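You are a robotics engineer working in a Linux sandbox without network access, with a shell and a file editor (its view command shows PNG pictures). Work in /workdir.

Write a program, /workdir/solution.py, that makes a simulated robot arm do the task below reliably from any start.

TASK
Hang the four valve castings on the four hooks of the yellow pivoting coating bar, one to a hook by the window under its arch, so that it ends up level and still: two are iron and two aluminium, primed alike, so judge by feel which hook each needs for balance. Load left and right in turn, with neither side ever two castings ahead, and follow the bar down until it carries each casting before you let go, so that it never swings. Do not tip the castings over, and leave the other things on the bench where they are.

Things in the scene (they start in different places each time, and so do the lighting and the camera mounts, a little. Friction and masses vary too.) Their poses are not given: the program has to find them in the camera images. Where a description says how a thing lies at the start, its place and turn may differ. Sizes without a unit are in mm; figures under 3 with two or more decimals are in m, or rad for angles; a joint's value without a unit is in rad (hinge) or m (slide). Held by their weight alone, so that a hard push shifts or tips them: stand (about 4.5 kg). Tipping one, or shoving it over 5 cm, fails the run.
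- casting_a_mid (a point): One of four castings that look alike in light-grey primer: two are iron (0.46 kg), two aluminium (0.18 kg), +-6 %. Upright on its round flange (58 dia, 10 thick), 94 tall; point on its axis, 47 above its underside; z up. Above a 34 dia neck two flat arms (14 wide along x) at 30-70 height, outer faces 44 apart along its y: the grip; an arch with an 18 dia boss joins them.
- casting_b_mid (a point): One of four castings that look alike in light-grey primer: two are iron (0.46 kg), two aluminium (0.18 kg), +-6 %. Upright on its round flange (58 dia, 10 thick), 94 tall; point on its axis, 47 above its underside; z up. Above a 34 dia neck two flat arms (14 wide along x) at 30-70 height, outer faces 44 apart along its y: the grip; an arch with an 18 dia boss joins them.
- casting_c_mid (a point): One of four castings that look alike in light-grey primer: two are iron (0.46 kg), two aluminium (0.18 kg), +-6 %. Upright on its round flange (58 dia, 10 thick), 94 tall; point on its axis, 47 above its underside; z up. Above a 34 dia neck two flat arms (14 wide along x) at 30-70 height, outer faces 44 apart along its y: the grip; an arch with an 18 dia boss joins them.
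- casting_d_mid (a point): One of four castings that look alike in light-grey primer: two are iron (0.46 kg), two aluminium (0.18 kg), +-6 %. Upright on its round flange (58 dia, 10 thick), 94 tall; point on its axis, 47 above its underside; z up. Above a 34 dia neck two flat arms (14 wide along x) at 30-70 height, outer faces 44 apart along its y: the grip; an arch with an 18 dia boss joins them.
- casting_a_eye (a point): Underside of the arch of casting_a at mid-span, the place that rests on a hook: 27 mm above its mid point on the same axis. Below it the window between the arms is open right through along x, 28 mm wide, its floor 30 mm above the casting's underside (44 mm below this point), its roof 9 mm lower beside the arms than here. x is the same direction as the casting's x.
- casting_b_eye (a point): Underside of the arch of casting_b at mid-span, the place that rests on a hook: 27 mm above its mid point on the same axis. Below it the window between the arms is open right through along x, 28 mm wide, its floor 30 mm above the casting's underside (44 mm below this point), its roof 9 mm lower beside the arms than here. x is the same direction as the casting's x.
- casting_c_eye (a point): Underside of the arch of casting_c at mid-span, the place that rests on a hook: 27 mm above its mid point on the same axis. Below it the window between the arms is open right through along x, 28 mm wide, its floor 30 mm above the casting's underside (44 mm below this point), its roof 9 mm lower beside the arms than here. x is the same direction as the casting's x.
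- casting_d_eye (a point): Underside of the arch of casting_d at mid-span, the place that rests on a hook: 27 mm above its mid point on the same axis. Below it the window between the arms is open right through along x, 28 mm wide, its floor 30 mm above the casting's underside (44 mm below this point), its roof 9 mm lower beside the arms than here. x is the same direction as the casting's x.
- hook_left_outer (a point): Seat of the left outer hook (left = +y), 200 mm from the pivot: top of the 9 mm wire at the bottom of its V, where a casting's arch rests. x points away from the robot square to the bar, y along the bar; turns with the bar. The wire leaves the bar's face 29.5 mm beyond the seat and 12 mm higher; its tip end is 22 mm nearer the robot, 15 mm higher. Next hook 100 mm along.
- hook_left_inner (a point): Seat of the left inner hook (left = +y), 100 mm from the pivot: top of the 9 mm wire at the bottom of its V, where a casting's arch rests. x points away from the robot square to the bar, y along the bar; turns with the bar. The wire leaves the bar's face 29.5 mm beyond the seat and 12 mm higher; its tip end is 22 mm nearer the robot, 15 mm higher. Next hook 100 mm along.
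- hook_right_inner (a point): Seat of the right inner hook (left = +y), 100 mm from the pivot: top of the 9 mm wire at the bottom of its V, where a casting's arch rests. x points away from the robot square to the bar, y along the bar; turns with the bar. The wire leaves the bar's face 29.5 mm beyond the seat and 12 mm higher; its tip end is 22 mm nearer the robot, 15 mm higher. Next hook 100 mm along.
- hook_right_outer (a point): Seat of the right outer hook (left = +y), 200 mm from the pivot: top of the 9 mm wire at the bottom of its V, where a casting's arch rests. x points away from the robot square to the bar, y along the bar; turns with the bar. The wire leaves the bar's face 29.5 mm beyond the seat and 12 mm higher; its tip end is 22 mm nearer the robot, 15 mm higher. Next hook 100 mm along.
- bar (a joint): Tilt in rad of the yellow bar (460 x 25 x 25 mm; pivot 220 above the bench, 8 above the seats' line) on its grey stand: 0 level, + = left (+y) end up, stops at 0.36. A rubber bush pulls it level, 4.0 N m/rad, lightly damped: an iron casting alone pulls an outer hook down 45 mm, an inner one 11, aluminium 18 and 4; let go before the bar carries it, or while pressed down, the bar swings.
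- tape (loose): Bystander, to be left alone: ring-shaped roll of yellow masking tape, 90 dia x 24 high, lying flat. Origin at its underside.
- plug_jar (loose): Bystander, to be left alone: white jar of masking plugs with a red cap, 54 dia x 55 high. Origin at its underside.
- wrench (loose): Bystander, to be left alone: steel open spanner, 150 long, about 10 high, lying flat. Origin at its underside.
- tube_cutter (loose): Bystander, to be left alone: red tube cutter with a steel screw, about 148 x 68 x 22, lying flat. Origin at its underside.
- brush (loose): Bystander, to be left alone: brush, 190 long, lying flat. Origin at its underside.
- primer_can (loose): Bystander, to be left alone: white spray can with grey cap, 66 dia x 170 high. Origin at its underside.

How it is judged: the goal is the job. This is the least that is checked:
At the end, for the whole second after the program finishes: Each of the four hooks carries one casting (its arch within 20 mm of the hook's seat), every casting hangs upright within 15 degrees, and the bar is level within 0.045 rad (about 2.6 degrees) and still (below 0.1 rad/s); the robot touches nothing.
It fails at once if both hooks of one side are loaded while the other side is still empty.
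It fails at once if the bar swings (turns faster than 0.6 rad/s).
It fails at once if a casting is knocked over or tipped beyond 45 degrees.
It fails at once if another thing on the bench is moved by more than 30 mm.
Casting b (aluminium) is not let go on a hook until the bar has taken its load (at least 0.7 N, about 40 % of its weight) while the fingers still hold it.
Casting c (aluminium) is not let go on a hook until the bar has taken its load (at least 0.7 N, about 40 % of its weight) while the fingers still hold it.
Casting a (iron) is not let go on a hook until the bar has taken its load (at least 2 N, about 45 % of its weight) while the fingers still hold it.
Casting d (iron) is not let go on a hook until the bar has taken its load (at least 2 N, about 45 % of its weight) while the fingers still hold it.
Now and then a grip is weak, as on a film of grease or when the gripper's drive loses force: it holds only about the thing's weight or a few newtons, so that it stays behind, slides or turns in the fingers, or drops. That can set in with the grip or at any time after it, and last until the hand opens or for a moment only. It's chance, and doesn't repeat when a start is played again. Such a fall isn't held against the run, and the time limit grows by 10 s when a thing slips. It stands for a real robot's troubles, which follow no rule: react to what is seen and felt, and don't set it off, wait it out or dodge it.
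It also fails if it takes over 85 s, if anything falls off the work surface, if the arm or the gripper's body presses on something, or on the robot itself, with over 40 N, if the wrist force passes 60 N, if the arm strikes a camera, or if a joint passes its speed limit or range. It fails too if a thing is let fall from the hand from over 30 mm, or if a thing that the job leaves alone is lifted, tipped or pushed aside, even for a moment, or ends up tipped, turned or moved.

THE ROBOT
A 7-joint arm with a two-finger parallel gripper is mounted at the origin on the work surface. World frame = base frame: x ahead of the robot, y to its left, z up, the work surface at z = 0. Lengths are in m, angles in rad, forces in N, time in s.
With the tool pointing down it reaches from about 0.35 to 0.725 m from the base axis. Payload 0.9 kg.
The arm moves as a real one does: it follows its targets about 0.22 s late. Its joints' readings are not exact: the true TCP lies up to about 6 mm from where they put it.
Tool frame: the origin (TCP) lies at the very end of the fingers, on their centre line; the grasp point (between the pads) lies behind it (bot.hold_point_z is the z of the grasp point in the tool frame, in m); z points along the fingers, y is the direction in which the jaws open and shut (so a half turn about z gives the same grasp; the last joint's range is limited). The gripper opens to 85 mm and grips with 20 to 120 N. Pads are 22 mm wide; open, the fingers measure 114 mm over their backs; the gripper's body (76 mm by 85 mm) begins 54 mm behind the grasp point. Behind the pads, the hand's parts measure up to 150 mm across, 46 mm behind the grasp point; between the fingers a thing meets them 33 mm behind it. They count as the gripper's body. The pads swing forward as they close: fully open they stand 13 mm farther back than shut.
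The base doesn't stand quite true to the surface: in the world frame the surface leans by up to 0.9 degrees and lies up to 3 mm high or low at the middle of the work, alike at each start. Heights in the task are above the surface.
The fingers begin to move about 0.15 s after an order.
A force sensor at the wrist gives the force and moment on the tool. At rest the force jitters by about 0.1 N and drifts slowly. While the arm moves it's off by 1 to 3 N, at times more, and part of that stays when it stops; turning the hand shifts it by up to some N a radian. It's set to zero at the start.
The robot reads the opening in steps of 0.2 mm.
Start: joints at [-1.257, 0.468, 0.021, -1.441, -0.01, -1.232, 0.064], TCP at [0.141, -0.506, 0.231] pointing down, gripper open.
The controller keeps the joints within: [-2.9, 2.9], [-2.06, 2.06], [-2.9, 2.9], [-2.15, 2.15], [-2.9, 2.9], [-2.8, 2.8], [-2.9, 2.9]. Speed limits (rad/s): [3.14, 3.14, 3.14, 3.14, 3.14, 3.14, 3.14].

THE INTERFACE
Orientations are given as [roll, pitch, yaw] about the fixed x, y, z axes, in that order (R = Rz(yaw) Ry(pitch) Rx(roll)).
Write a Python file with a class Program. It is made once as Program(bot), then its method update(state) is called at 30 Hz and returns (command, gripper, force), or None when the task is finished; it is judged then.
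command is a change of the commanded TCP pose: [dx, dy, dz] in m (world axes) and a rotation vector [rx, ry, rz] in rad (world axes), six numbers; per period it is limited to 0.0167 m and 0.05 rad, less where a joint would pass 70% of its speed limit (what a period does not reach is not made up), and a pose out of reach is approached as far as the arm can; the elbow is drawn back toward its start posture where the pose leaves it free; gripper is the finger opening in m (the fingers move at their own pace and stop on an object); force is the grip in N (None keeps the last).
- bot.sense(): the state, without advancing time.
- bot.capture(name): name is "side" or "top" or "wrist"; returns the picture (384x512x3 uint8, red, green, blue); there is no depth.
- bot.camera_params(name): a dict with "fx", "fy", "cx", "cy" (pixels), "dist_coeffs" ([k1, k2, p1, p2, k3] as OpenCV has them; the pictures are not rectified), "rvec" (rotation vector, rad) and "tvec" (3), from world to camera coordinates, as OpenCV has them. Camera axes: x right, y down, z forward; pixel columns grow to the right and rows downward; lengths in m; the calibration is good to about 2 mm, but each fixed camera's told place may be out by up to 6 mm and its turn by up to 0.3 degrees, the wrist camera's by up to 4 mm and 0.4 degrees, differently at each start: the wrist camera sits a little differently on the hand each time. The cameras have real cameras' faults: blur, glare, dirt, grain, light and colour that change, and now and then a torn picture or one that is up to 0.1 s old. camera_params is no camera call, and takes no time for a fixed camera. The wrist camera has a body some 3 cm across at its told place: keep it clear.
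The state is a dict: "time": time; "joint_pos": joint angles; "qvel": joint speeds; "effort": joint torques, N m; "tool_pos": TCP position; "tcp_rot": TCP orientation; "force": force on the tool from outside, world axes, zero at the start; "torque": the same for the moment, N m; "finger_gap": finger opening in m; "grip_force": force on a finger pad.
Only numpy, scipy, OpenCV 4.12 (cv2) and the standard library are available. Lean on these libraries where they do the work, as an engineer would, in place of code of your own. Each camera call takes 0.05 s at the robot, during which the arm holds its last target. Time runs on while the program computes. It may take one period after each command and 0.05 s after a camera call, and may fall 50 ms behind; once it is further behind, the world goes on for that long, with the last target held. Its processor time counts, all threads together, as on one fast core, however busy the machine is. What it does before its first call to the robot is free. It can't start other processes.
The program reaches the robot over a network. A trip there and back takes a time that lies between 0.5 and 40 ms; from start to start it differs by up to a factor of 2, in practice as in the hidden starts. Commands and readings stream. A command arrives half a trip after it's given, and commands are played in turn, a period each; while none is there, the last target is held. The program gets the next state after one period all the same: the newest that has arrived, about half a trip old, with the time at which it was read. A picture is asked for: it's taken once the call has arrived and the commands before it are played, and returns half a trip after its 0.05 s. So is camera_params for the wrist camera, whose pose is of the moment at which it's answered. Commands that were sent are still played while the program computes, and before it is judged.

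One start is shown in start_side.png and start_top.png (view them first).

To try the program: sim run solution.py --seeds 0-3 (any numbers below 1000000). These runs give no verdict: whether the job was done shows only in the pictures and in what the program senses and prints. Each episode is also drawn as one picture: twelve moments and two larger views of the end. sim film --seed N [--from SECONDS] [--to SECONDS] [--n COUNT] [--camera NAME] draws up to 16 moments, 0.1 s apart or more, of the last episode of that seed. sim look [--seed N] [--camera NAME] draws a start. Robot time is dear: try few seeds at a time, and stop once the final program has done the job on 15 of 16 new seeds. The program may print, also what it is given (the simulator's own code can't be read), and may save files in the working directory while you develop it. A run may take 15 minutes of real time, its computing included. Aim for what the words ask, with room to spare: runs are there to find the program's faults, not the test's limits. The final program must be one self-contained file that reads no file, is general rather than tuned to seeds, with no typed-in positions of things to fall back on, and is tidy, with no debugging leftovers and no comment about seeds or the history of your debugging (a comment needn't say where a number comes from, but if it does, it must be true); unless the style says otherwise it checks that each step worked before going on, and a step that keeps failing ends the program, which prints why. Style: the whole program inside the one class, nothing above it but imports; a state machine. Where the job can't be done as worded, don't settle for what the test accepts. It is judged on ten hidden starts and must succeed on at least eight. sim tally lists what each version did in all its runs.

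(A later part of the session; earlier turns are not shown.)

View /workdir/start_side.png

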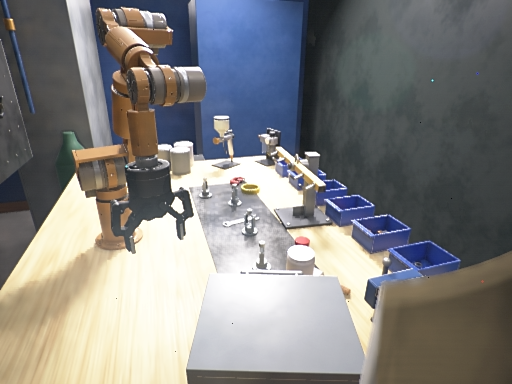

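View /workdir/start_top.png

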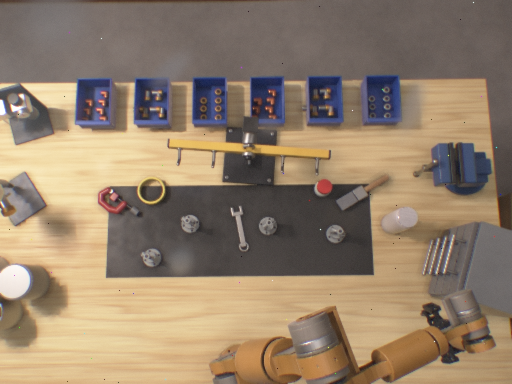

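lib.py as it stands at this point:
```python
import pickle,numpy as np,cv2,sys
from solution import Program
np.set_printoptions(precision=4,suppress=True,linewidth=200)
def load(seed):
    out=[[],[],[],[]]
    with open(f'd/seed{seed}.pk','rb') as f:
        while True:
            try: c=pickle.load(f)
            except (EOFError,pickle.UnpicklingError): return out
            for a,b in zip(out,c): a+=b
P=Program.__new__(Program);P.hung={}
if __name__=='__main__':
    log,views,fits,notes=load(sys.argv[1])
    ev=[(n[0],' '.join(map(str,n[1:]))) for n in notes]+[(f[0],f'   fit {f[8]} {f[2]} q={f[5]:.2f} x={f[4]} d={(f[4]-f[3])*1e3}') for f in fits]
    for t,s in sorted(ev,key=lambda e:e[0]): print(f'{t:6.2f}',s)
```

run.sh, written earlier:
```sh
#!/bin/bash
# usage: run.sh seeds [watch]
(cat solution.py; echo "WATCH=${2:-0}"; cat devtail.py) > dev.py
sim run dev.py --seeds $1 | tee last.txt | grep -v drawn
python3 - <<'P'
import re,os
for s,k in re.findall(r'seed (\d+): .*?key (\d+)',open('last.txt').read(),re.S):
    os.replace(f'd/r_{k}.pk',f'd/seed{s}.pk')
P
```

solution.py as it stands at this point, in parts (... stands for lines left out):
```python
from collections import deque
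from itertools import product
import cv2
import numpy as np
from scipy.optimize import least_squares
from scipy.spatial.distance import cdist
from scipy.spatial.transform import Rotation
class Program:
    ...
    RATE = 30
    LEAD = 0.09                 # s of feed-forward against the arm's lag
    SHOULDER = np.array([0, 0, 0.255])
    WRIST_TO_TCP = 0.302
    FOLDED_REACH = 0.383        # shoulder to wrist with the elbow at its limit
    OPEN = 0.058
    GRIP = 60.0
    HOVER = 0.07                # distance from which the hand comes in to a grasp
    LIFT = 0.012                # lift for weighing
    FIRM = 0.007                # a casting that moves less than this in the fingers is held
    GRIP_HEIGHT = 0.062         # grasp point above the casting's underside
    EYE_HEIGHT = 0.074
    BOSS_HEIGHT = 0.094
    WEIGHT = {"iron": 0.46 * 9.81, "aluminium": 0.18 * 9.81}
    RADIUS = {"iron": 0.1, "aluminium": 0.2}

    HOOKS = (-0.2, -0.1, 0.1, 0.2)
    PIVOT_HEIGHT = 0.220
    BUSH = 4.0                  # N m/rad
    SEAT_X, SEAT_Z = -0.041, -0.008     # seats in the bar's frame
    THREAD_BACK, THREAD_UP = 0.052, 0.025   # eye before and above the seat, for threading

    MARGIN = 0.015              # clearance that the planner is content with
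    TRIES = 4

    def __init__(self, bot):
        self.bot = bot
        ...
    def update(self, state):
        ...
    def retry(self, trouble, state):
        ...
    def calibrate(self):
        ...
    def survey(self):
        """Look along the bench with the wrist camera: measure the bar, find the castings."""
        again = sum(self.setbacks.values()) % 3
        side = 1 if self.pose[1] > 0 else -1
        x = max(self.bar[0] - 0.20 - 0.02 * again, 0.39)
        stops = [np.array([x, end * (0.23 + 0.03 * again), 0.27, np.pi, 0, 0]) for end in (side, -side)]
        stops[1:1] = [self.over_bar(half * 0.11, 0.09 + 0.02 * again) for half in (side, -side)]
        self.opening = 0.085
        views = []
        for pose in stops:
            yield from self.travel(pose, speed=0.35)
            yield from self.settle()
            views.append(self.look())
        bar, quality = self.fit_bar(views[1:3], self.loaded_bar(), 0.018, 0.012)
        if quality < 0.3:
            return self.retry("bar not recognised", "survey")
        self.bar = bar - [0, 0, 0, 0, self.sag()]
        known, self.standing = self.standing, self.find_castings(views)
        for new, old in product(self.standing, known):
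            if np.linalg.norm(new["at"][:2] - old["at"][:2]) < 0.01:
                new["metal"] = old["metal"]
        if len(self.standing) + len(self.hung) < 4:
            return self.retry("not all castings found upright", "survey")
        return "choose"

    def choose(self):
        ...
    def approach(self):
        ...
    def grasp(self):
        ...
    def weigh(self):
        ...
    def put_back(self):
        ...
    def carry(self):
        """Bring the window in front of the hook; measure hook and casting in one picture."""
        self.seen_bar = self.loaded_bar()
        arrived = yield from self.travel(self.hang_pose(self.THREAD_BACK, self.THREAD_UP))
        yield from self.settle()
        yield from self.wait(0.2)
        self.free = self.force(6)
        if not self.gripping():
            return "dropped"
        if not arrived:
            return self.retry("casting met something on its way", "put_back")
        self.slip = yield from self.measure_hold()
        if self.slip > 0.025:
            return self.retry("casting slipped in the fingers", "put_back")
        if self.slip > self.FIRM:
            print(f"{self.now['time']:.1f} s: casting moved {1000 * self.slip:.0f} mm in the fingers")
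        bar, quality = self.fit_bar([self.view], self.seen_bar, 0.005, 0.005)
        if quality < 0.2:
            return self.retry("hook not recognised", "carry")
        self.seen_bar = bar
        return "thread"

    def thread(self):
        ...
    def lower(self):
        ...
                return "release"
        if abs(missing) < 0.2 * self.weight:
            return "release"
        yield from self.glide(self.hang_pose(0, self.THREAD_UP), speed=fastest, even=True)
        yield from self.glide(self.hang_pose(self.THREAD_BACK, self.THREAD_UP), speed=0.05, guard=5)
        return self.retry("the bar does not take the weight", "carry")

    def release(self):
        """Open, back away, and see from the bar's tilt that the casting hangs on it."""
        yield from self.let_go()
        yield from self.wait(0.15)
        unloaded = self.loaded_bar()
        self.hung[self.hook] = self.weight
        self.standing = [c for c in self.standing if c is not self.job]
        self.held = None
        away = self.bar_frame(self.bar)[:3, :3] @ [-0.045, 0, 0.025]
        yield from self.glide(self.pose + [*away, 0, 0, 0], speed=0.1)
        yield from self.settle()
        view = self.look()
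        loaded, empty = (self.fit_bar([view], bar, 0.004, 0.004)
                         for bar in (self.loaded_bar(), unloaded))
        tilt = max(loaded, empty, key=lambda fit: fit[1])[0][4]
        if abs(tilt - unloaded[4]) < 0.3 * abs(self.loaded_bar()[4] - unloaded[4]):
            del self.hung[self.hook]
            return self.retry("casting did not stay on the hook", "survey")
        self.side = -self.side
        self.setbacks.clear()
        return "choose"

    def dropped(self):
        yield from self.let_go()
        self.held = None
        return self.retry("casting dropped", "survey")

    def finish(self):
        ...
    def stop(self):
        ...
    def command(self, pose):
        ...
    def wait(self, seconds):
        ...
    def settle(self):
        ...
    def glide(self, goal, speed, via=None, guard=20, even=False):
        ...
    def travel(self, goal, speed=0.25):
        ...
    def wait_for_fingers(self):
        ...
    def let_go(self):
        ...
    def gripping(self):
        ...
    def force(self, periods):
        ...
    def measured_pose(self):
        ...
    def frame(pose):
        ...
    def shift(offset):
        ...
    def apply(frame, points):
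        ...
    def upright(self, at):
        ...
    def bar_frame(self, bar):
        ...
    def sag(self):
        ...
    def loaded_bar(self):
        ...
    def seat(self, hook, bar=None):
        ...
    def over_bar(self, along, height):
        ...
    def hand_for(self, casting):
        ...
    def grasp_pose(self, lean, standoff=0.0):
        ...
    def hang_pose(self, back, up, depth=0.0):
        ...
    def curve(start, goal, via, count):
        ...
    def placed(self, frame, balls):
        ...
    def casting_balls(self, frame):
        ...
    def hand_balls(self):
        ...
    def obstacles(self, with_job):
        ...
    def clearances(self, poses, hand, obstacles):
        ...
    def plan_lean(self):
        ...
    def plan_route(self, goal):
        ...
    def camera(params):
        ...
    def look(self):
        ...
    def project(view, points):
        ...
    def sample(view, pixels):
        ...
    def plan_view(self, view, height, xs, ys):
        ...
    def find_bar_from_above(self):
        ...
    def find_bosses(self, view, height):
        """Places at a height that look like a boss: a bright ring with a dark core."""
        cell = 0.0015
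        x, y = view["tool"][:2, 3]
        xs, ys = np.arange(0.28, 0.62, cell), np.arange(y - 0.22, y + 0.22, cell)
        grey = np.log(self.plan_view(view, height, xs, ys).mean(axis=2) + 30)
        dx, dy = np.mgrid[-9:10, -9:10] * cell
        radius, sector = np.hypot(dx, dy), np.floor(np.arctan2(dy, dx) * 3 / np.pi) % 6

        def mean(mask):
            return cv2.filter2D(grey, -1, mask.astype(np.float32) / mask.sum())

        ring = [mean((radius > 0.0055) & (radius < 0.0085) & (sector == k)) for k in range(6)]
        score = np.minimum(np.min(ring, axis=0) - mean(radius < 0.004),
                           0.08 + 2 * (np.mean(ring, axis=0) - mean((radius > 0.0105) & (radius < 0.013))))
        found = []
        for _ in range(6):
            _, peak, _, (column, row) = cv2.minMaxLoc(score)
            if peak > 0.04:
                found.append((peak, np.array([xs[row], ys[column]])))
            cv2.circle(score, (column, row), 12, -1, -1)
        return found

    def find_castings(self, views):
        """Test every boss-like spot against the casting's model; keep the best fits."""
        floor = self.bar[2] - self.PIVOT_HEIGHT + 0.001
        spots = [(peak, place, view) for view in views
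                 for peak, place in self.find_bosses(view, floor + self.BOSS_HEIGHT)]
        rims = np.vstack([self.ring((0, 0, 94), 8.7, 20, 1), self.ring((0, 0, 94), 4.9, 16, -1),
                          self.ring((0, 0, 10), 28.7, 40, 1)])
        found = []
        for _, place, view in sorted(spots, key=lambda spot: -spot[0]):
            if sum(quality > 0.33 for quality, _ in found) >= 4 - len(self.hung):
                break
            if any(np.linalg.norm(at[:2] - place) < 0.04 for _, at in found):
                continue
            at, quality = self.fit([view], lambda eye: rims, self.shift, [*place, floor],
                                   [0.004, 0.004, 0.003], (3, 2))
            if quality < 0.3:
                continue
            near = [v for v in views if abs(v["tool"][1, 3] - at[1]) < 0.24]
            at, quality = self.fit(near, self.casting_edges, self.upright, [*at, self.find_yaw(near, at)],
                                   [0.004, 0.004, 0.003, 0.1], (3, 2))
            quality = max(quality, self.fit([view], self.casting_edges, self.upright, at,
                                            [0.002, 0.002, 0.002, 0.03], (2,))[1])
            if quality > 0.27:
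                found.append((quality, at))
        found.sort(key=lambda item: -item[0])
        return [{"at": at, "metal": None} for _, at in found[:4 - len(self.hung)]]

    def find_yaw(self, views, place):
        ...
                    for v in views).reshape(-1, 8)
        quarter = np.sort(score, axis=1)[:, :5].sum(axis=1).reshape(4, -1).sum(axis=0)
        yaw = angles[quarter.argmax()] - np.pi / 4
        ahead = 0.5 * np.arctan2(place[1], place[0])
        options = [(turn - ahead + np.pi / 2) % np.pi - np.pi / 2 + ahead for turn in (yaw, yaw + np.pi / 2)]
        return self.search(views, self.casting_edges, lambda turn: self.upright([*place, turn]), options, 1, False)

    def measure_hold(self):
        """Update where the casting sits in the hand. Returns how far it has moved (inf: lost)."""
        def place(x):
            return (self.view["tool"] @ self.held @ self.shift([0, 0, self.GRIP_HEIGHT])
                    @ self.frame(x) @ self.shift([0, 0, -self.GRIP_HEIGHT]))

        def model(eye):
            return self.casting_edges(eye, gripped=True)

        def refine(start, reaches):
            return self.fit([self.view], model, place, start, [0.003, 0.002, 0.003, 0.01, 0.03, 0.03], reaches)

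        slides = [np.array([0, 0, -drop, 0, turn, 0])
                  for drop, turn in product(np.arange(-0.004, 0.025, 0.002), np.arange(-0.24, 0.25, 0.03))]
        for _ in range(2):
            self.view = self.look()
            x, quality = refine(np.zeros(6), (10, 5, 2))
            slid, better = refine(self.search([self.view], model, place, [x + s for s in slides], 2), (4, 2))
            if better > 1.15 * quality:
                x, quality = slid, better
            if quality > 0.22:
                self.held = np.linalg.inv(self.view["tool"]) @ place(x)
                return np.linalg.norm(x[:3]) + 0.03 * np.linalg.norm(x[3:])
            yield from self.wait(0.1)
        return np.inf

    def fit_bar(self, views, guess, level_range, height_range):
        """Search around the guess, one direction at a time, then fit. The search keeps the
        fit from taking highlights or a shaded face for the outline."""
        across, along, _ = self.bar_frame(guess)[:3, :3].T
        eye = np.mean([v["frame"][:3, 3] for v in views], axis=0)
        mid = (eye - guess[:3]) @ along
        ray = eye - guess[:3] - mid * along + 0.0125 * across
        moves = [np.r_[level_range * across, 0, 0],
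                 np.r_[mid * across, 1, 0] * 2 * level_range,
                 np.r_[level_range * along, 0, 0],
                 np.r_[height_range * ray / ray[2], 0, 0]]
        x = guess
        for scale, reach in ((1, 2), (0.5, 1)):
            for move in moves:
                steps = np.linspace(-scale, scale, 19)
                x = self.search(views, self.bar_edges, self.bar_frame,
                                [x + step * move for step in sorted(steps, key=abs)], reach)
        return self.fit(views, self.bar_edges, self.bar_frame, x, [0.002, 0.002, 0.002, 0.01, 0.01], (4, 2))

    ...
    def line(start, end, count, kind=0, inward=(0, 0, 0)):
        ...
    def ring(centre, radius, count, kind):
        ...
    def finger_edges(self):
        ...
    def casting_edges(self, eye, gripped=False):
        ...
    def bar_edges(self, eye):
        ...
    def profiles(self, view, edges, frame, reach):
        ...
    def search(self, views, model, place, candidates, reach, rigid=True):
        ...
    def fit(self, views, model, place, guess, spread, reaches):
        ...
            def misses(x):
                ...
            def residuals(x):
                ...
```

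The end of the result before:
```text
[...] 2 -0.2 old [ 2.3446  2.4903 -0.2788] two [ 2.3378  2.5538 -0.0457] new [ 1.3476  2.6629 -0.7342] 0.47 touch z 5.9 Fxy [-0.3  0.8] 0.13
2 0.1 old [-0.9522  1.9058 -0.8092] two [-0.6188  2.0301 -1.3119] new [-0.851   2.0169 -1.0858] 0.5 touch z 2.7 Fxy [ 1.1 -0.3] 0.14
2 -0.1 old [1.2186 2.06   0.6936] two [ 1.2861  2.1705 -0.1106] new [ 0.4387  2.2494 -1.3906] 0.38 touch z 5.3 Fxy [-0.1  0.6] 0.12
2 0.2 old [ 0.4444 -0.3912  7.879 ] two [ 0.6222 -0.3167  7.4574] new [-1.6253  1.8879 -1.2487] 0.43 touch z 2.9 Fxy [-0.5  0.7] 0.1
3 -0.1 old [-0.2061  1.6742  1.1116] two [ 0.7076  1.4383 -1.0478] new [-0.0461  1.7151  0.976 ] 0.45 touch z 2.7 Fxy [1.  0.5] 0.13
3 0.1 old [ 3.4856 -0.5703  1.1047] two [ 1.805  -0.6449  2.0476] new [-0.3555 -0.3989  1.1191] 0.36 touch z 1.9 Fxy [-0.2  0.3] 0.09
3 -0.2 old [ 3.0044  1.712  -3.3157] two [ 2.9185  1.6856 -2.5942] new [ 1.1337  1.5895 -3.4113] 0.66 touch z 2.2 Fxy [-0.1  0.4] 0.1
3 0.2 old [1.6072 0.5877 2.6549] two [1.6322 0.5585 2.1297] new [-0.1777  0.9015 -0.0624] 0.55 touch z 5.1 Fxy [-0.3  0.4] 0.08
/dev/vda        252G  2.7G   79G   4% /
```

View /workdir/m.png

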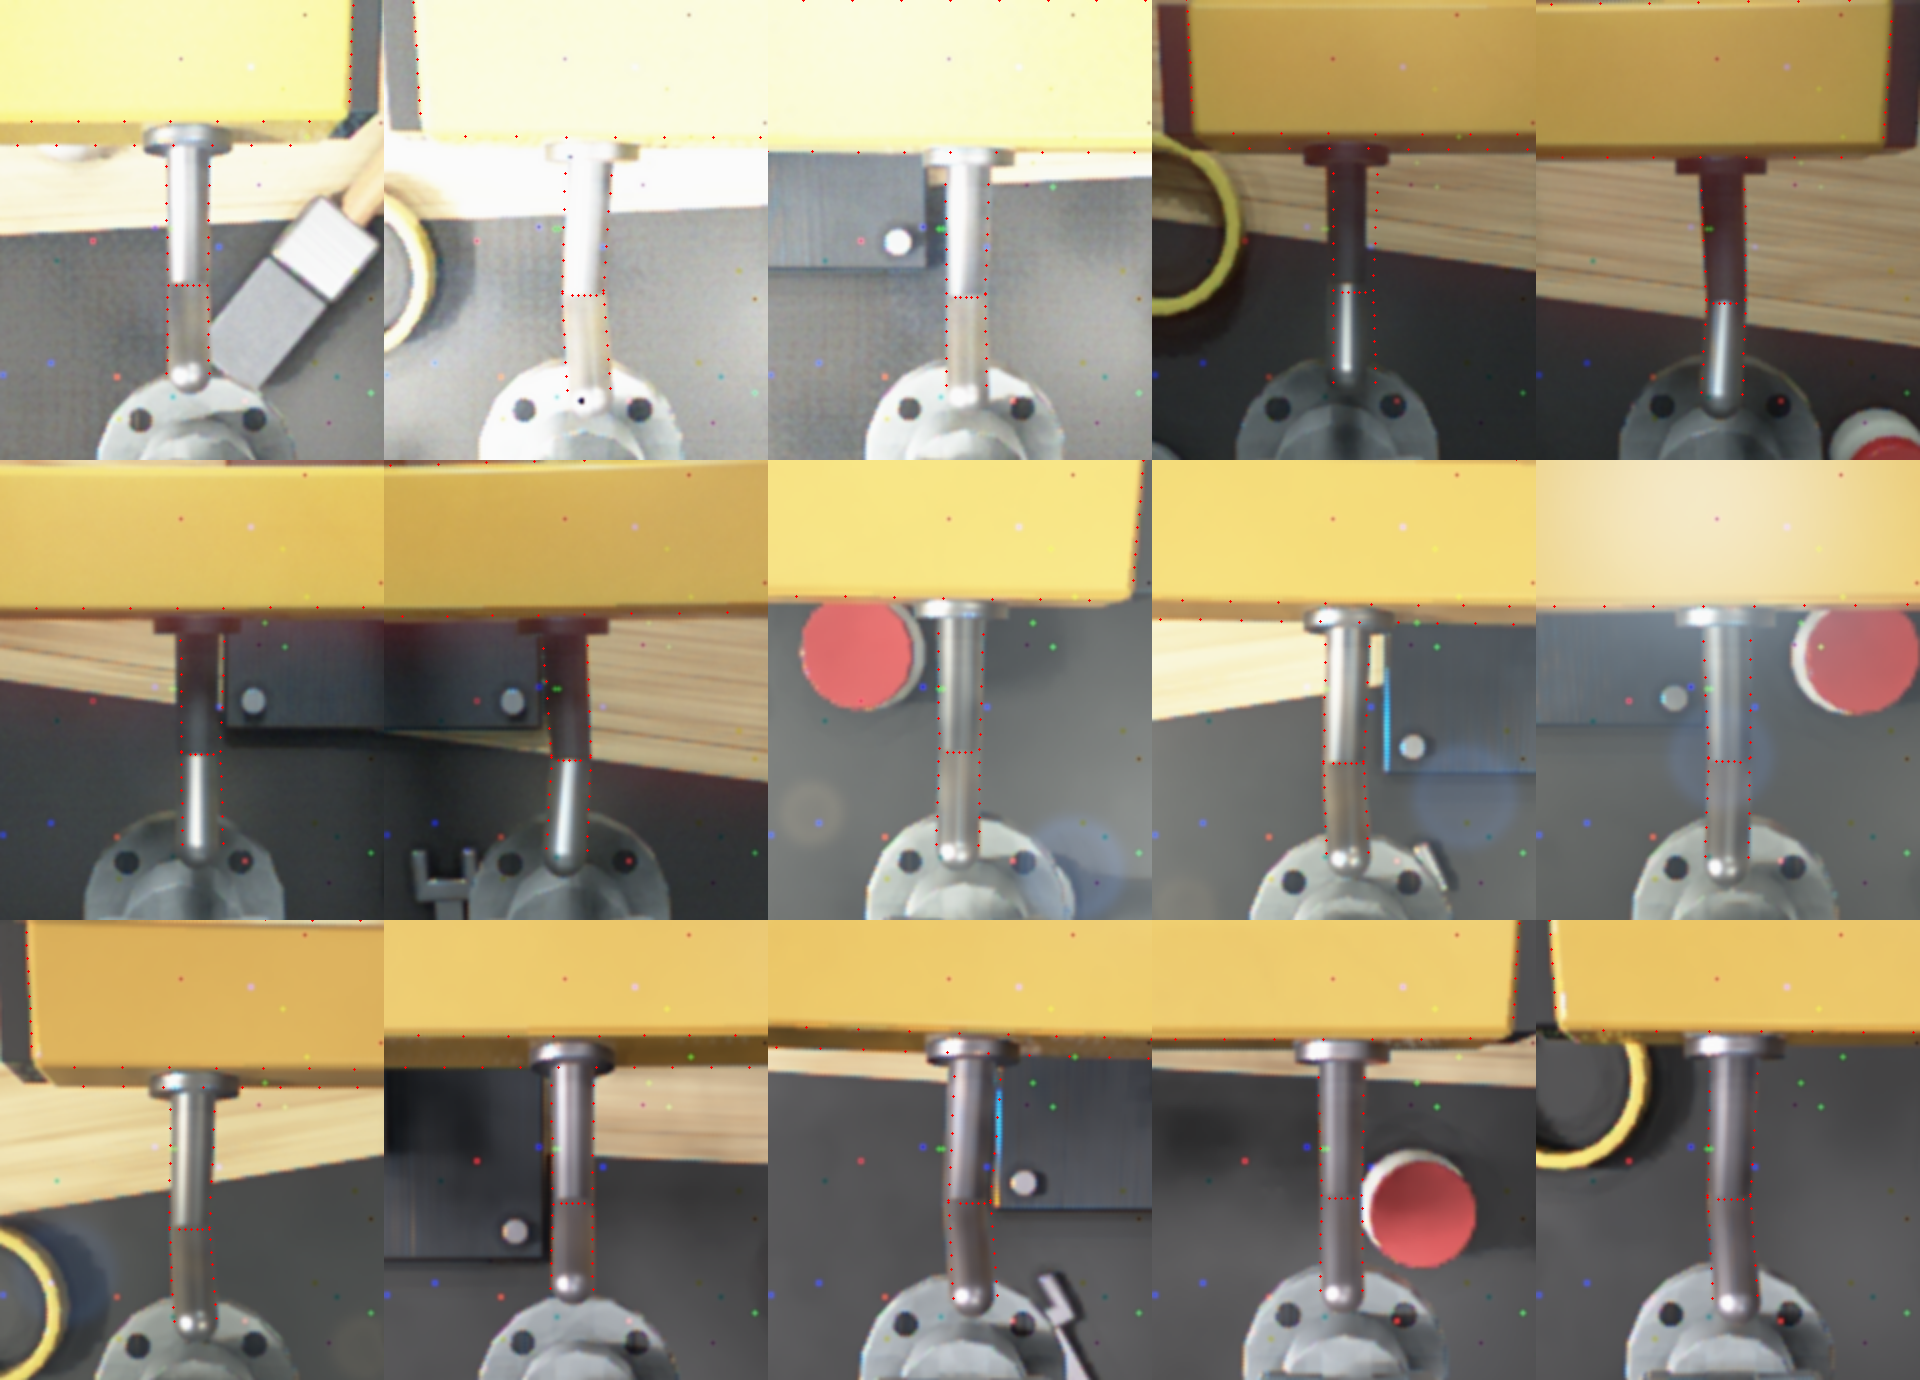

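```bash
cd /workdir; python3 - <<'E'
s=open('solution.py').read()
s=s.replace("self.seen_bar, 0.005, 0.005)","self.seen_bar, 0.005, 0.001)").replace("0.052, 0.025 ","0.052, 0.027 ")
s=s.replace("return self.fit(views, self.bar_edges, self.bar_frame, x, [0.002, 0.002, 0.002, 0.01, 0.01], (4, 2))","spread = [0.002, 0.002, 0.3 * height_range, 0.01, 2 * height_range]\n        return self.fit(views, self.bar_edges, self.bar_frame, x, spread, (4, 2))")
open('solution.py','w').write(s)
E
cat > an.py <<'E'
from lib import *
for seed in sys.argv[1:]:
    log,views,fits,notes=load(seed)
    t=np.array([l[0]['time'] for l in log]);F=np.array([l[0]['force'] for l in log])
    st=[n for n in notes if n[1]=='state']
    sb=[f for f in fits if f[1]=='survey' and f[8]=='bar_edges'][0]
    print('seed',seed,'bar',sb[4],round(sb[5],2),'lean',[tuple(n[2].round(3).tolist()) for n in notes if n[1]=='lean'],'route',min(n[2] for n in notes if n[1]=='route'))
    print('   cast q',[round(float(f[5]),2) for f in fits if f[1]=='approach'],'yaw',[round(float(f[4][3]),2) for f in fits if f[1]=='approach'],'hold q',[round(float(f[5]),2) for f in fits if len(f[4])==6][::2],'fingers',round(fits[0][5],2))
    for i,n in enumerate(st[:-2]):
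        if n[2]!='lower': continue
        h=n[3];f=[g for g in fits if g[1]=='carry' and g[8]=='bar_edges' and g[0]<n[0]][-1];v=views[f[2][0]]
        fh=[g for g in fits if g[2]==f[2] and len(g[4])==6];fh=fh[1] if fh[1][5]>1.15*fh[0][5] else fh[0];held=np.linalg.inv(v['tool'])@fh[6]
        m=np.where((t>=n[0])&(t<=st[i+1][0]))[0];f0=F[m[0]-8:m[0]].mean(0);k=4/h**2
        eye=np.array([(P.frame(np.r_[log[j][0]['tool_pos'],log[j][0]['tcp_rot']])@held)[:3]@[0,0,.074,1] for j in m])
        d=F[m[-8:]].mean(0)-f0;seat=P.seat(h,f[4]);z0=eye[-8:,2].mean()+d[2]/k
        e=eye[-1]-P.seat(h,f[4]-[0,0,0,0,d[2]/k/h])
        after=[g for g in fits if g[1]=='release' and g[0]>n[0]][:2]
        w=[x for x in views if x['state']=='release' and n[0]<x['t']<st[i+2][0]][:-1];sp=''
        if w:
            for x in w: x['image']=x['image'].astype('f4')
            g,_=P.fit_bar([w[-1]],f[4]-[0,0,0,0,d[2]/k/h],.002,.004)
            a=np.array([P.fit([x],P.bar_edges,P.bar_frame,g,[.0001,.0001,.0001,.0003,.03],(8,4,2))[0][4] for x in w]);sp=f'ptp {np.ptp(a):.3f} rate {np.abs((a[2:]-a[:-2])/.12).max():.2f}'
        print(f'   hook {h:+.1f} q {f[5]:.2f} lower {st[i+1][0]-n[0]:.1f}s end load',d.round(2),'eye-seat',(e*1e3).round(1),'rel q',[round(float(g[5]),2) for g in after],sp)
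E
./run.sh 0,1,4,6 9; python3 an.py 0 1 4 6
```

```text
seed 0: ran (58.94 s, 2.59 s of it while the program computed)
  peaks (forces smoothed over 0.04 s; joint_speed as a share of its limit): {'wrist_N': 22.57, 'joint_speed': 0.35}
  printed:
    key 1799226817496330494
    12.5 s: 1.98 N, aluminium
    26.9 s: 1.98 N, aluminium
    34.6 s: casting did not stay on the hook
    40.5 s: not all castings found upright
    46.3 s: not all castings found upright
    51.6 s: not all castings found upright
    57.2 s: not all castings found upright
    stopped with 1 castings hung: not all castings found upright
seed 1: ran (67.38 s, 2.14 s of it while the program computed)
  peaks (forces smoothed over 0.04 s; joint_speed as a share of its limit): {'wrist_N': 21.14, 'joint_speed': 0.35}
  printed:
    key 1799226817828636164
    6.6 s: not all castings found upright
    17.0 s: 1.55 N, aluminium
    29.0 s: 1.88 N, aluminium
    41.6 s: 4.42 N, iron
    54.9 s: 4.98 N, iron
    66.1 s: four castings hung, bar still at -0.001 rad
seed 4: ran (60.71 s, 1.64 s of it while the program computed)
  peaks (forces smoothed over 0.04 s; joint_speed as a share of its limit): {'wrist_N': 29.82, 'joint_speed': 0.35}
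  printed:
    key 1799226817862332878
    11.8 s: 1.91 N, aluminium
    25.1 s: 4.23 N, iron
    37.2 s: 4.94 N, iron
    49.5 s: 1.87 N, aluminium
    59.4 s: four castings hung, bar still at 0.012 rad
seed 6: ran (42.27 s, 2.07 s of it while the program computed)
  peaks (forces smoothed over 0.04 s; joint_speed as a share of its limit): {'wrist_N': 13.34, 'joint_speed': 0.29}
  printed:
    key 1799226817855347640
    10.6 s: 4.19 N, iron
    18.2 s: casting did not stay on the hook
    24.2 s: not all castings found upright
    29.9 s: not all castings found upright
    35.2 s: not all castings found upright
    40.5 s: not all castings found upright
    stopped with 0 castings hung: not all castings found upright
4 run
seed 0 bar [ 0.6114 -0.0828  0.2159 -0.0425  0.0166] 0.44 lean [(0.12, 0.018), (0.0, 0.015)] route 0.0163
   cast q [0.39, 0.46] yaw [0.29, 0.33] hold q [0.46, 0.37, 0.45, 0.45] fingers 0.85
   hook -0.2 q 0.48 lower 3.7s end load [-0.19 -1.24  1.97] eye-seat [0.9 0.3 2.5] rel q [0.52, 0.5] ptp 0.018 rate 0.14
   hook +0.2 q 0.34 lower 1.9s end load [-0.3  -0.48  2.04] eye-seat [ 0.7 -0.5 -3. ] rel q [0.42, 0.56] ptp 0.009 rate 0.06
seed 1 bar [ 0.6513  0.03    0.2103  0.1362 -0.0063] 0.5 lean [(0.08, 0.016), (0.0, 0.04), (0.0, 0.071), (0.0, 0.241)] route 0.018
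   cast q [0.48, 0.59, 0.53, 0.7] yaw [-0.08, -0.03, -0.11, -0.35] hold q [0.49, 0.56, 0.51, 0.48, 0.48, 0.52, 0.46, 0.51] fingers 0.92
   hook +0.2 q 0.39 lower 1.7s end load [-0.06 -0.46  1.7 ] eye-seat [0.2 0.  3.2] rel q [0.52, 0.24] ptp 0.012 rate 0.10
   hook -0.2 q 0.57 lower 1.8s end load [-0.26  0.54  1.97] eye-seat [ 0.5 -0.2  1.1] rel q [0.55, 0.47] ptp 0.008 rate 0.05
   hook +0.1 q 0.47 lower 2.2s end load [-0.51 -0.49  4.64] eye-seat [ 0.3 -0.2  2.2] rel q [0.68, 0.32] ptp 0.010 rate 0.07
   hook -0.1 q 0.56 lower 2.2s end load [-0.78 -0.42  4.75] eye-seat [-0.3 -0.3  1.9] rel q [0.62, 0.49] ptp 0.011 rate 0.05
seed 4 bar [ 0.609  -0.0249  0.2093 -0.1612 -0.0132] 0.48 lean [(0.36, 0.015), (0.36, 0.018), (0.0, 0.069), (0.0, 0.136)] route 0.0144
   cast q [0.66, 0.67, 0.65, 0.6] yaw [-0.24, 0.16, -0.3, 0.07] hold q [0.63, 0.61, 0.6, 0.6, 0.68, 0.55, 0.48, 0.53] fingers 0.9
   hook -0.2 q 0.33 lower 3.3s end load [-1.04 -0.14  1.73] eye-seat [ 2.4 -0.2  0.8] rel q [0.47, 0.18] ptp 0.005 rate 0.03
   hook +0.1 q 0.48 lower 1.8s end load [-0.77 -0.34  4.29] eye-seat [0.8 0.3 5.6] rel q [0.55, 0.14] ptp 0.010 rate 0.05
   hook -0.1 q 0.60 lower 1.9s end load [-0.67  1.8   4.75] eye-seat [ 0.2 -0.9  4.9] rel q [0.71, 0.49] ptp 0.013 rate 0.11
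   hook +0.2 q 0.36 lower 1.5s end load [-0.84 -0.    1.96] eye-seat [ 0.3 -0.4  6.7] rel q [0.81, 0.76] ptp 0.021 rate 0.15
seed 6 bar [0.6298 0.0209 0.213  0.079  0.0028] 0.55 lean [(0.0, 0.029)] route 0.0206
   cast q [0.59] yaw [-0.01] hold q [0.69, 0.59] fingers 0.9
   hook +0.1 q 0.39 lower 2.0s end load [-0.75 -1.31  4.43] eye-seat [0.7 0.1 2.1] rel q [0.4, 0.55] ptp 0.012 rate 0.06
```

```bash
cd /workdir; python3 - <<'E'
s=open('solution.py').read()
a=s.index("    def release(self):"); b=s.index("    def dropped(")
s=s[:a]+'''    def release(self):
        """Open, back away, and see that the casting hangs on the hook."""
        hanging = self.frame(self.measured_pose()) @ self.held
        yield from self.let_go()
        yield from self.wait(0.15)
        self.standing = [c for c in self.standing if c is not self.job]
        self.held = None
        away = self.bar_frame(self.bar)[:3, :3] @ [-0.04, 0, 0.025]
        yield from self.glide(self.pose + [*away, 0, 0, 0], speed=0.1)
        yield from self.settle()
        for _ in range(4):
            if self.find_again(self.look(), hanging, False)[1] > 0.2:
                self.hung[self.hook] = self.weight
                self.side = -self.side
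                self.setbacks.clear()
                return "choose"
            yield from self.wait(0.2)
        return self.retry("casting not seen on the hook", "survey")

'''+s[b:]
a=s.index("    def measure_hold("); b=s.index("    def fit_bar(")
s=s[:a]+'''    def find_again(self, view, frame, gripped):
        """Fit a casting that may have slid or turned from a frame: new frame, quality, distance."""
        def place(x):
            return frame @ self.shift([0, 0, self.GRIP_HEIGHT]) @ self.frame(x) @ self.shift([0, 0, -self.GRIP_HEIGHT])

        def model(eye):
            return self.casting_edges(eye, gripped)

        def refine(start, reaches):
            return self.fit([view], model, place, start, [0.003, 0.002, 0.003, 0.01, 0.03, 0.03], reaches)

        x, quality = refine(np.zeros(6), (10, 5, 2))
        if quality < 0.45:
            slides = [np.array([0, x[1], -drop, 0, turn, 0])
                      for drop, turn in product(np.arange(-0.004, 0.025, 0.002), np.arange(-0.24, 0.25, 0.04))]
            slid, better = refine(self.search([view], model, place, slides, 3), (5, 2))
            if better > 1.15 * quality:
                x, quality = slid, better
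        return place(x), quality, np.linalg.norm(x[:3]) + 0.03 * np.linalg.norm(x[3:])

    def measure_hold(self):
        """Update where the casting sits in the hand. Returns how far it has moved (inf: lost)."""
        for _ in range(2):
            self.view = self.look()
            frame, quality, moved = self.find_again(self.view, self.view["tool"] @ self.held, True)
            if quality > 0.22:
                self.held = np.linalg.inv(self.view["tool"]) @ frame
                return moved
            yield from self.wait(0.1)
        return np.inf

'''+s[b:]
s=s.replace('''        x = max(self.bar[0] - 0.20 - 0.02 * again, 0.39)
        stops = [np.array([x, end * (0.23 + 0.03 * again), 0.27, np.pi, 0, 0]) for end in (side, -side)]
''','''        stops = [np.array([self.FOLDED_REACH + 0.015 * again, end * (0.24 + 0.03 * again), 0.27, np.pi, 0, 0])
                 for end in (side, -side)]
''')
s=s.replace("y - 0.22, y + 0.22","y - 0.24, y + 0.24").replace("abs(v[\"tool\"][1, 3] - at[1]) < 0.24","abs(v[\"tool\"][1, 3] - at[1]) < 0.25")
s=s.replace("0.3 * height_range, 0.01, 2 * height_range]","0.3 * height_range, 0.01, 0.001]")
open('solution.py','w').write(s)
s=open('an.py').read()
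s=s.replace("fh=fh[1] if fh[1][5]>1.15*fh[0][5] else fh[0]","fh=fh[-1] if fh[-1][5]>1.15*fh[0][5] else fh[0]").replace("if len(f[4])==6][::2]","if len(f[4])==6 and f[7]==3 and f[1]!='release']").replace("after=[g for g in fits if g[1]=='release' and g[0]>n[0]][:2]","after=[g for g in fits if g[1]=='release' and n[0]<g[0]<st[i+2][0]+.3]")
open('an.py','w').write(s)
E
./run.sh 0,5,6,7,11,120,125,116 0; python3 an.py 0 5 6 7 11 120 125 116
```

```text
seed 0: ran (66.42 s, 0.78 s of it while the program computed)
  peaks (forces smoothed over 0.04 s; joint_speed as a share of its limit): {'wrist_N': 23.12, 'joint_speed': 0.37}
  printed:
    key 1799227009056521581
    12.7 s: 2.05 N, aluminium
    24.6 s: 1.85 N, aluminium
    38.2 s: 4.15 N, iron
    55.4 s: 4.42 N, iron
    65.1 s: four castings hung, bar still at -0.001 rad
seed 5: ran (71.0 s, 0.94 s of it while the program computed)
  peaks (forces smoothed over 0.04 s; joint_speed as a share of its limit): {'wrist_N': 24.22, 'joint_speed': 0.53}
  printed:
    key 1799227009539591656
    10.9 s: 5.00 N, iron
    22.9 s: 1.99 N, aluminium
    34.7 s: 4.58 N, iron
    41.7 s: casting slipped in the fingers
    47.8 s: 1.86 N, aluminium
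    58.9 s: 4.74 N, iron
    69.7 s: four castings hung, bar still at -0.006 rad
seed 6: ran (66.68 s, 0.92 s of it while the program computed)
  peaks (forces smoothed over 0.04 s; joint_speed as a share of its limit): {'wrist_N': 19.75, 'joint_speed': 0.33}
  printed:
    key 1799227009039730191
    11.4 s: 4.32 N, iron
    22.3 s: 1.99 N, aluminium
    34.0 s: 4.42 N, iron
    41.3 s: 2.02 N, aluminium
    55.5 s: 4.61 N, iron
    65.4 s: four castings hung, bar still at 0.012 rad
seed 7: ran (72.09 s, 0.68 s of it while the program computed)
  peaks (forces smoothed over 0.04 s; joint_speed as a share of its limit): {'wrist_N': 21.4, 'joint_speed': 0.4}
  printed:
    key 1799227009216878592
    12.1 s: casting slipped in the fingers
    17.9 s: 2.03 N, aluminium
    29.2 s: 4.77 N, iron
    40.3 s: 1.81 N, aluminium
    47.5 s: 4.85 N, iron
    59.4 s: 1.69 N, aluminium
    70.8 s: four castings hung, bar still at 0.013 rad
seed 11: ran (91.06 s, 1.73 s of it while the program computed)
  peaks (forces smoothed over 0.04 s; joint_speed as a share of its limit): {'wrist_N': 26.87, 'joint_speed': 0.4}
  printed:
    key 1799227141360891428
    12.1 s: 1.12 N, aluminium
    14.5 s: casting dropped
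    22.7 s: casting not where it was seen
    31.6 s: casting not where it was seen
    42.5 s: 4.66 N, iron
    54.8 s: the bar does not take the weight
    66.5 s: the bar does not take the weight
    78.2 s: the bar does not take the weight
    89.7 s: the bar does not take the weight
    stopped with 0 castings hung: the bar does not take the weight
seed 120: ran (70.95 s, 0.99 s of it while the program computed)
  peaks (forces smoothed over 0.04 s; joint_speed as a share of its limit): {'wrist_N': 25.56, 'joint_speed': 0.35}
  printed:
    key 1799227143332314829
    12.1 s: 4.52 N, iron
    24.3 s: 1.88 N, aluminium
    35.5 s: 4.55 N, iron
    42.9 s: casting slipped in the fingers
    48.1 s: 1.86 N, aluminium
    59.9 s: 4.53 N, iron
    69.6 s: four castings hung, bar still at -0.000 rad
seed 125: ran (56.45 s, 0.64 s of it while the program computed)
  peaks (forces smoothed over 0.04 s; joint_speed as a share of its limit): {'wrist_N': 20.41, 'joint_speed': 0.39}
  printed:
    key 1799227161612707710
    11.1 s: 1.69 N, aluminium
    22.5 s: 4.40 N, iron
    33.4 s: 4.39 N, iron
    45.1 s: 1.65 N, aluminium
    55.1 s: four castings hung, bar still at -0.005 rad
seed 116: ran (57.88 s, 0.82 s of it while the program computed)
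  peaks (forces smoothed over 0.04 s; joint_speed as a share of its limit): {'wrist_N': 27.0, 'joint_speed': 0.4}
  printed:
    key 1799227163656857523
    11.2 s: 1.74 N, aluminium
    22.9 s: 1.87 N, aluminium
    34.3 s: 4.33 N, iron
    46.4 s: 4.67 N, iron
    56.6 s: four castings hung, bar still at 0.034 rad
8 run
seed 0 bar [ 0.6114 -0.0829  0.2119 -0.0428 -0.0003] 0.52 lean [(0.12, 0.018), (0.0, 0.015), (0.0, 0.095), (0.0, 0.143)] route 0.0185
   cast q [0.36, 0.45, 0.38, 0.51] yaw [0.3, 0.31, 0.53, -0.15] hold q [0.54, 0.4, 0.46, 0.51, 0.49, 0.52, 0.54, 0.49] fingers 0.85
   hook -0.2 q 0.43 lower 2.5s end load [0.81 0.91 1.86] eye-seat [ 1.2 -1.   6.9] rel q [0.46] 
   hook +0.2 q 0.36 lower 3.9s end load [ 0.03 -0.46  1.79] eye-seat [-0.3 -0.3  0.5] rel q [0.48] 
   hook -0.1 q 0.37 lower 7.0s end load [-2.02  0.94  4.26] eye-seat [ 0.8 -0.7  6.8] rel q [0.42, 0.42] 
   hook +0.1 q 0.38 lower 2.2s end load [-0.55  0.59  4.39] eye-seat [ 0.4 -0.7  1.6] rel q [0.47] 
seed 5 bar [0.5834 0.0141 0.2135 0.0471 0.0001] 0.51 lean [(0.52, 0.013), (0.0, 0.028), (0.0, 0.059), (0.0, 0.086), (0.0, 0.087), (0.0, 0.058)] route 0.0123
   cast q [0.53, 0.57, 0.55, 0.59, 0.62, 0.56] yaw [-0.09, 0.55, 0.0, -0.01, -0.04, 0.0] hold q [0.81, 0.74, 0.62, 0.45, 0.45, 0.28, 0.5, 0.45, 0.44, 0.41] fingers 0.94
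   hook +0.1 q 0.48 lower 2.8s end load [3.68 1.56 4.7 ] eye-seat [ 0.2 -0.   2. ] rel q [0.61] 
   hook -0.2 q 0.50 lower 1.7s end load [-0.36  0.54  1.83] eye-seat [ 0.  -0.2  2.1] rel q [0.6] 
   hook +0.2 q 0.55 lower 1.3s end load [ 0.67 -0.56  1.93] eye-seat [0.5 0.9 8. ] rel q [0.53] 
   hook -0.1 q 0.48 lower 3.0s end load [1.66 0.86 4.33] eye-seat [ 0.2 -0.2  5.6] rel q [0.61] 
seed 6 bar [ 0.6297  0.0219  0.2111  0.0815 -0.    ] 0.49 lean [(0.0, 0.029), (0.0, 0.068), (0.0, 0.079), (0.0, 0.083), (0.0, 0.078)] route 0.0201
   cast q [0.57, 0.53, 0.59, 0.54, 0.57] yaw [-0.01, 0.37, 0.14, 0.47, 0.15] hold q [0.64, 0.53, 0.53, 0.47, 0.64, 0.49, 0.52, 0.59, 0.52] fingers 0.9
   hook +0.1 q 0.42 lower 2.1s end load [-0.57 -1.19  4.62] eye-seat [ 0.6 -0.3  3.2] rel q [0.46] 
   hook -0.2 q 0.39 lower 1.7s end load [-0.52  0.15  1.8 ] eye-seat [-0.2 -0.4 -0.3] rel q [0.31, 0.31] 
   hook +0.2 q 0.45 lower 4.0s end load [-0.33 -0.79  1.92] eye-seat [-0.6 -0.8  2.6] rel q [0.39, 0.38] 
   hook -0.1 q 0.39 lower 1.9s end load [-1.33  1.31  4.69] eye-seat [ 0.2 -0.8  4.2] rel q [0.41, 0.42] 
seed 7 bar [0.6101 0.02   0.211  0.2618 0.0001] 0.56 lean [(0.28, 0.017), (0.28, 0.018), (0.12, 0.018), (0.0, 0.082), (0.0, 0.069), (0.0, 0.082)] route 0.016
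   cast q [0.59, 0.6, 0.53, 0.55, 0.52, 0.48] yaw [-0.24, -0.24, 0.14, 0.03, 0.22, 0.03] hold q [0.59, 0.62, 0.48, 0.55, 0.48, 0.58, 0.6, 0.52, 0.57, 0.47] fingers 0.92
   hook -0.2 q 0.47 lower 1.9s end load [0.24 0.17 1.95] eye-seat [0.1 0.  2.6] rel q [0.61] 
   hook +0.1 q 0.45 lower 2.2s end load [-0.5  -0.63  4.7 ] eye-seat [ 0.6 -0.1  2.6] rel q [0.65] 
   hook -0.1 q 0.64 lower 2.1s end load [-1.03  0.67  4.91] eye-seat [ 0.3 -0.5  2.7] rel q [0.52] 
   hook +0.2 q 0.42 lower 3.5s end load [-0.12 -0.99  1.8 ] eye-seat [ 0.1 -0.3  2.1] rel q [0.56] 
seed 11 bar [ 0.5713 -0.0819  0.2117 -0.0423 -0.0001] 0.42 lean [(0.24, 0.016), (0.0, 0.013), (0.0, 0.013), (0.0, 0.015)] route 0.0164
   cast q [0.55, 0.09, 0.07, 0.08, 0.09, 0.55] yaw [-0.63, -0.59, -0.58, -0.59, -0.6, -0.63] hold q [0.49, 0.58, 0.46, 0.47, 0.44, 0.46] fingers 0.95
   hook -0.1 q 0.31 lower 8.4s end load [ 0.06 -0.24  0.2 ] eye-seat [-49.7   2.5  27.1] rel q [] 
   hook -0.1 q 0.51 lower 8.3s end load [-0.27 -0.24 -0.05] eye-seat [-49.3   3.3  27.2] rel q [] 
   hook -0.1 q 0.40 lower 8.3s end load [-0.11 -0.08  0.15] eye-seat [-49.4   3.2  27.8] rel q [] 
   hook -0.1 q 0.33 lower 8.2s end load [-0.47  0.14 -0.53] eye-seat [-49.3   3.4  26. ] rel q [] 
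seed 120 bar [ 0.6108 -0.0082  0.2141 -0.1461 -0.0001] 0.31 lean [(0.48, 0.01), (0.0, 0.044), (0.0, 0.061), (0.0, 0.134), (0.0, 0.134), (0.0, 0.061)] route 0.0084
   cast q [0.49, 0.54, 0.47, 0.47, 0.57, 0.49] yaw [-0.4, 0.07, -0.58, -0.07, -0.08, -0.58] hold q [0.75, 0.64, 0.49, 0.37, 0.4, 0.38, 0.42, 0.41, 0.47, 0.5] fingers 0.94
   hook -0.1 q 0.32 lower 3.1s end load [ 0.49 -2.82  4.73] eye-seat [ 1.   0.7 -0.7] rel q [0.55] 
   hook +0.2 q 0.23 lower 1.9s end load [-0.36  0.05  2.03] eye-seat [-0.   0.   3.5] rel q [0.5] 
   hook -0.2 q 0.29 lower 1.7s end load [-0.68 -1.26  1.72] eye-seat [0.2 0.1 1.1] rel q [0.52] 
   hook +0.1 q 0.33 lower 2.5s end load [-0.48  1.51  4.72] eye-seat [ 0.4 -0.4  0.4] rel q [0.48] 
seed 125 bar [ 0.6133 -0.0085  0.2115  0.0779 -0.0001] 0.58 lean [(0.28, 0.015), (0.0, 0.027), (0.0, 0.093), (0.0, 0.131)] route 0.0144
   cast q [0.56, 0.56, 0.55, 0.52] yaw [-0.0, -0.21, -0.35, 0.09] hold q [0.61, 0.58, 0.67, 0.5, 0.69, 0.47, 0.55, 0.51] fingers 0.94
   hook +0.2 q 0.34 lower 2.1s end load [ 1.42 -0.53  1.71] eye-seat [-0.6 -0.3  4.3] rel q [0.63] 
   hook -0.1 q 0.60 lower 2.1s end load [-0.91 -0.95  4.63] eye-seat [ 1.  -0.   3.1] rel q [0.54] 
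   hook +0.1 q 0.56 lower 2.0s end load [-0.65 -1.29  4.56] eye-seat [-0.1  0.3  4.4] rel q [0.61] 
   hook -0.2 q 0.69 lower 1.3s end load [-0.7   0.22  1.81] eye-seat [ 0.2 -0.6  4.8] rel q [0.55] 
seed 116 bar [0.5961 0.053  0.2116 0.1545 0.0001] 0.58 lean [(0.28, 0.015), (0.0, 0.02), (0.0, 0.036), (0.0, 0.14)] route 0.0117
   cast q [0.62, 0.52, 0.64, 0.63] yaw [-0.53, -0.45, -0.08, -0.32] hold q [0.64, 0.59, 0.49, 0.44, 0.44, 0.4, 0.5, 0.39] fingers 0.96
   hook +0.2 q 0.28 lower 2.4s end load [ 1.32 -0.03  1.6 ] eye-seat [-0.9 -0.1  2.3] rel q [0.72] 
   hook -0.2 q 0.49 lower 1.9s end load [-0.42  0.35  1.78] eye-seat [0.7 0.2 0.9] rel q [0.52] 
   hook +0.1 q 0.38 lower 1.8s end load [2.09 1.52 4.48] eye-seat [0.7 1.4 8.6] rel q [0.64] 
   hook -0.1 q 0.55 lower 1.9s end load [1.03 1.71 4.67] eye-seat [ 0.5 -0.2  5.2] rel q [0.54]
```

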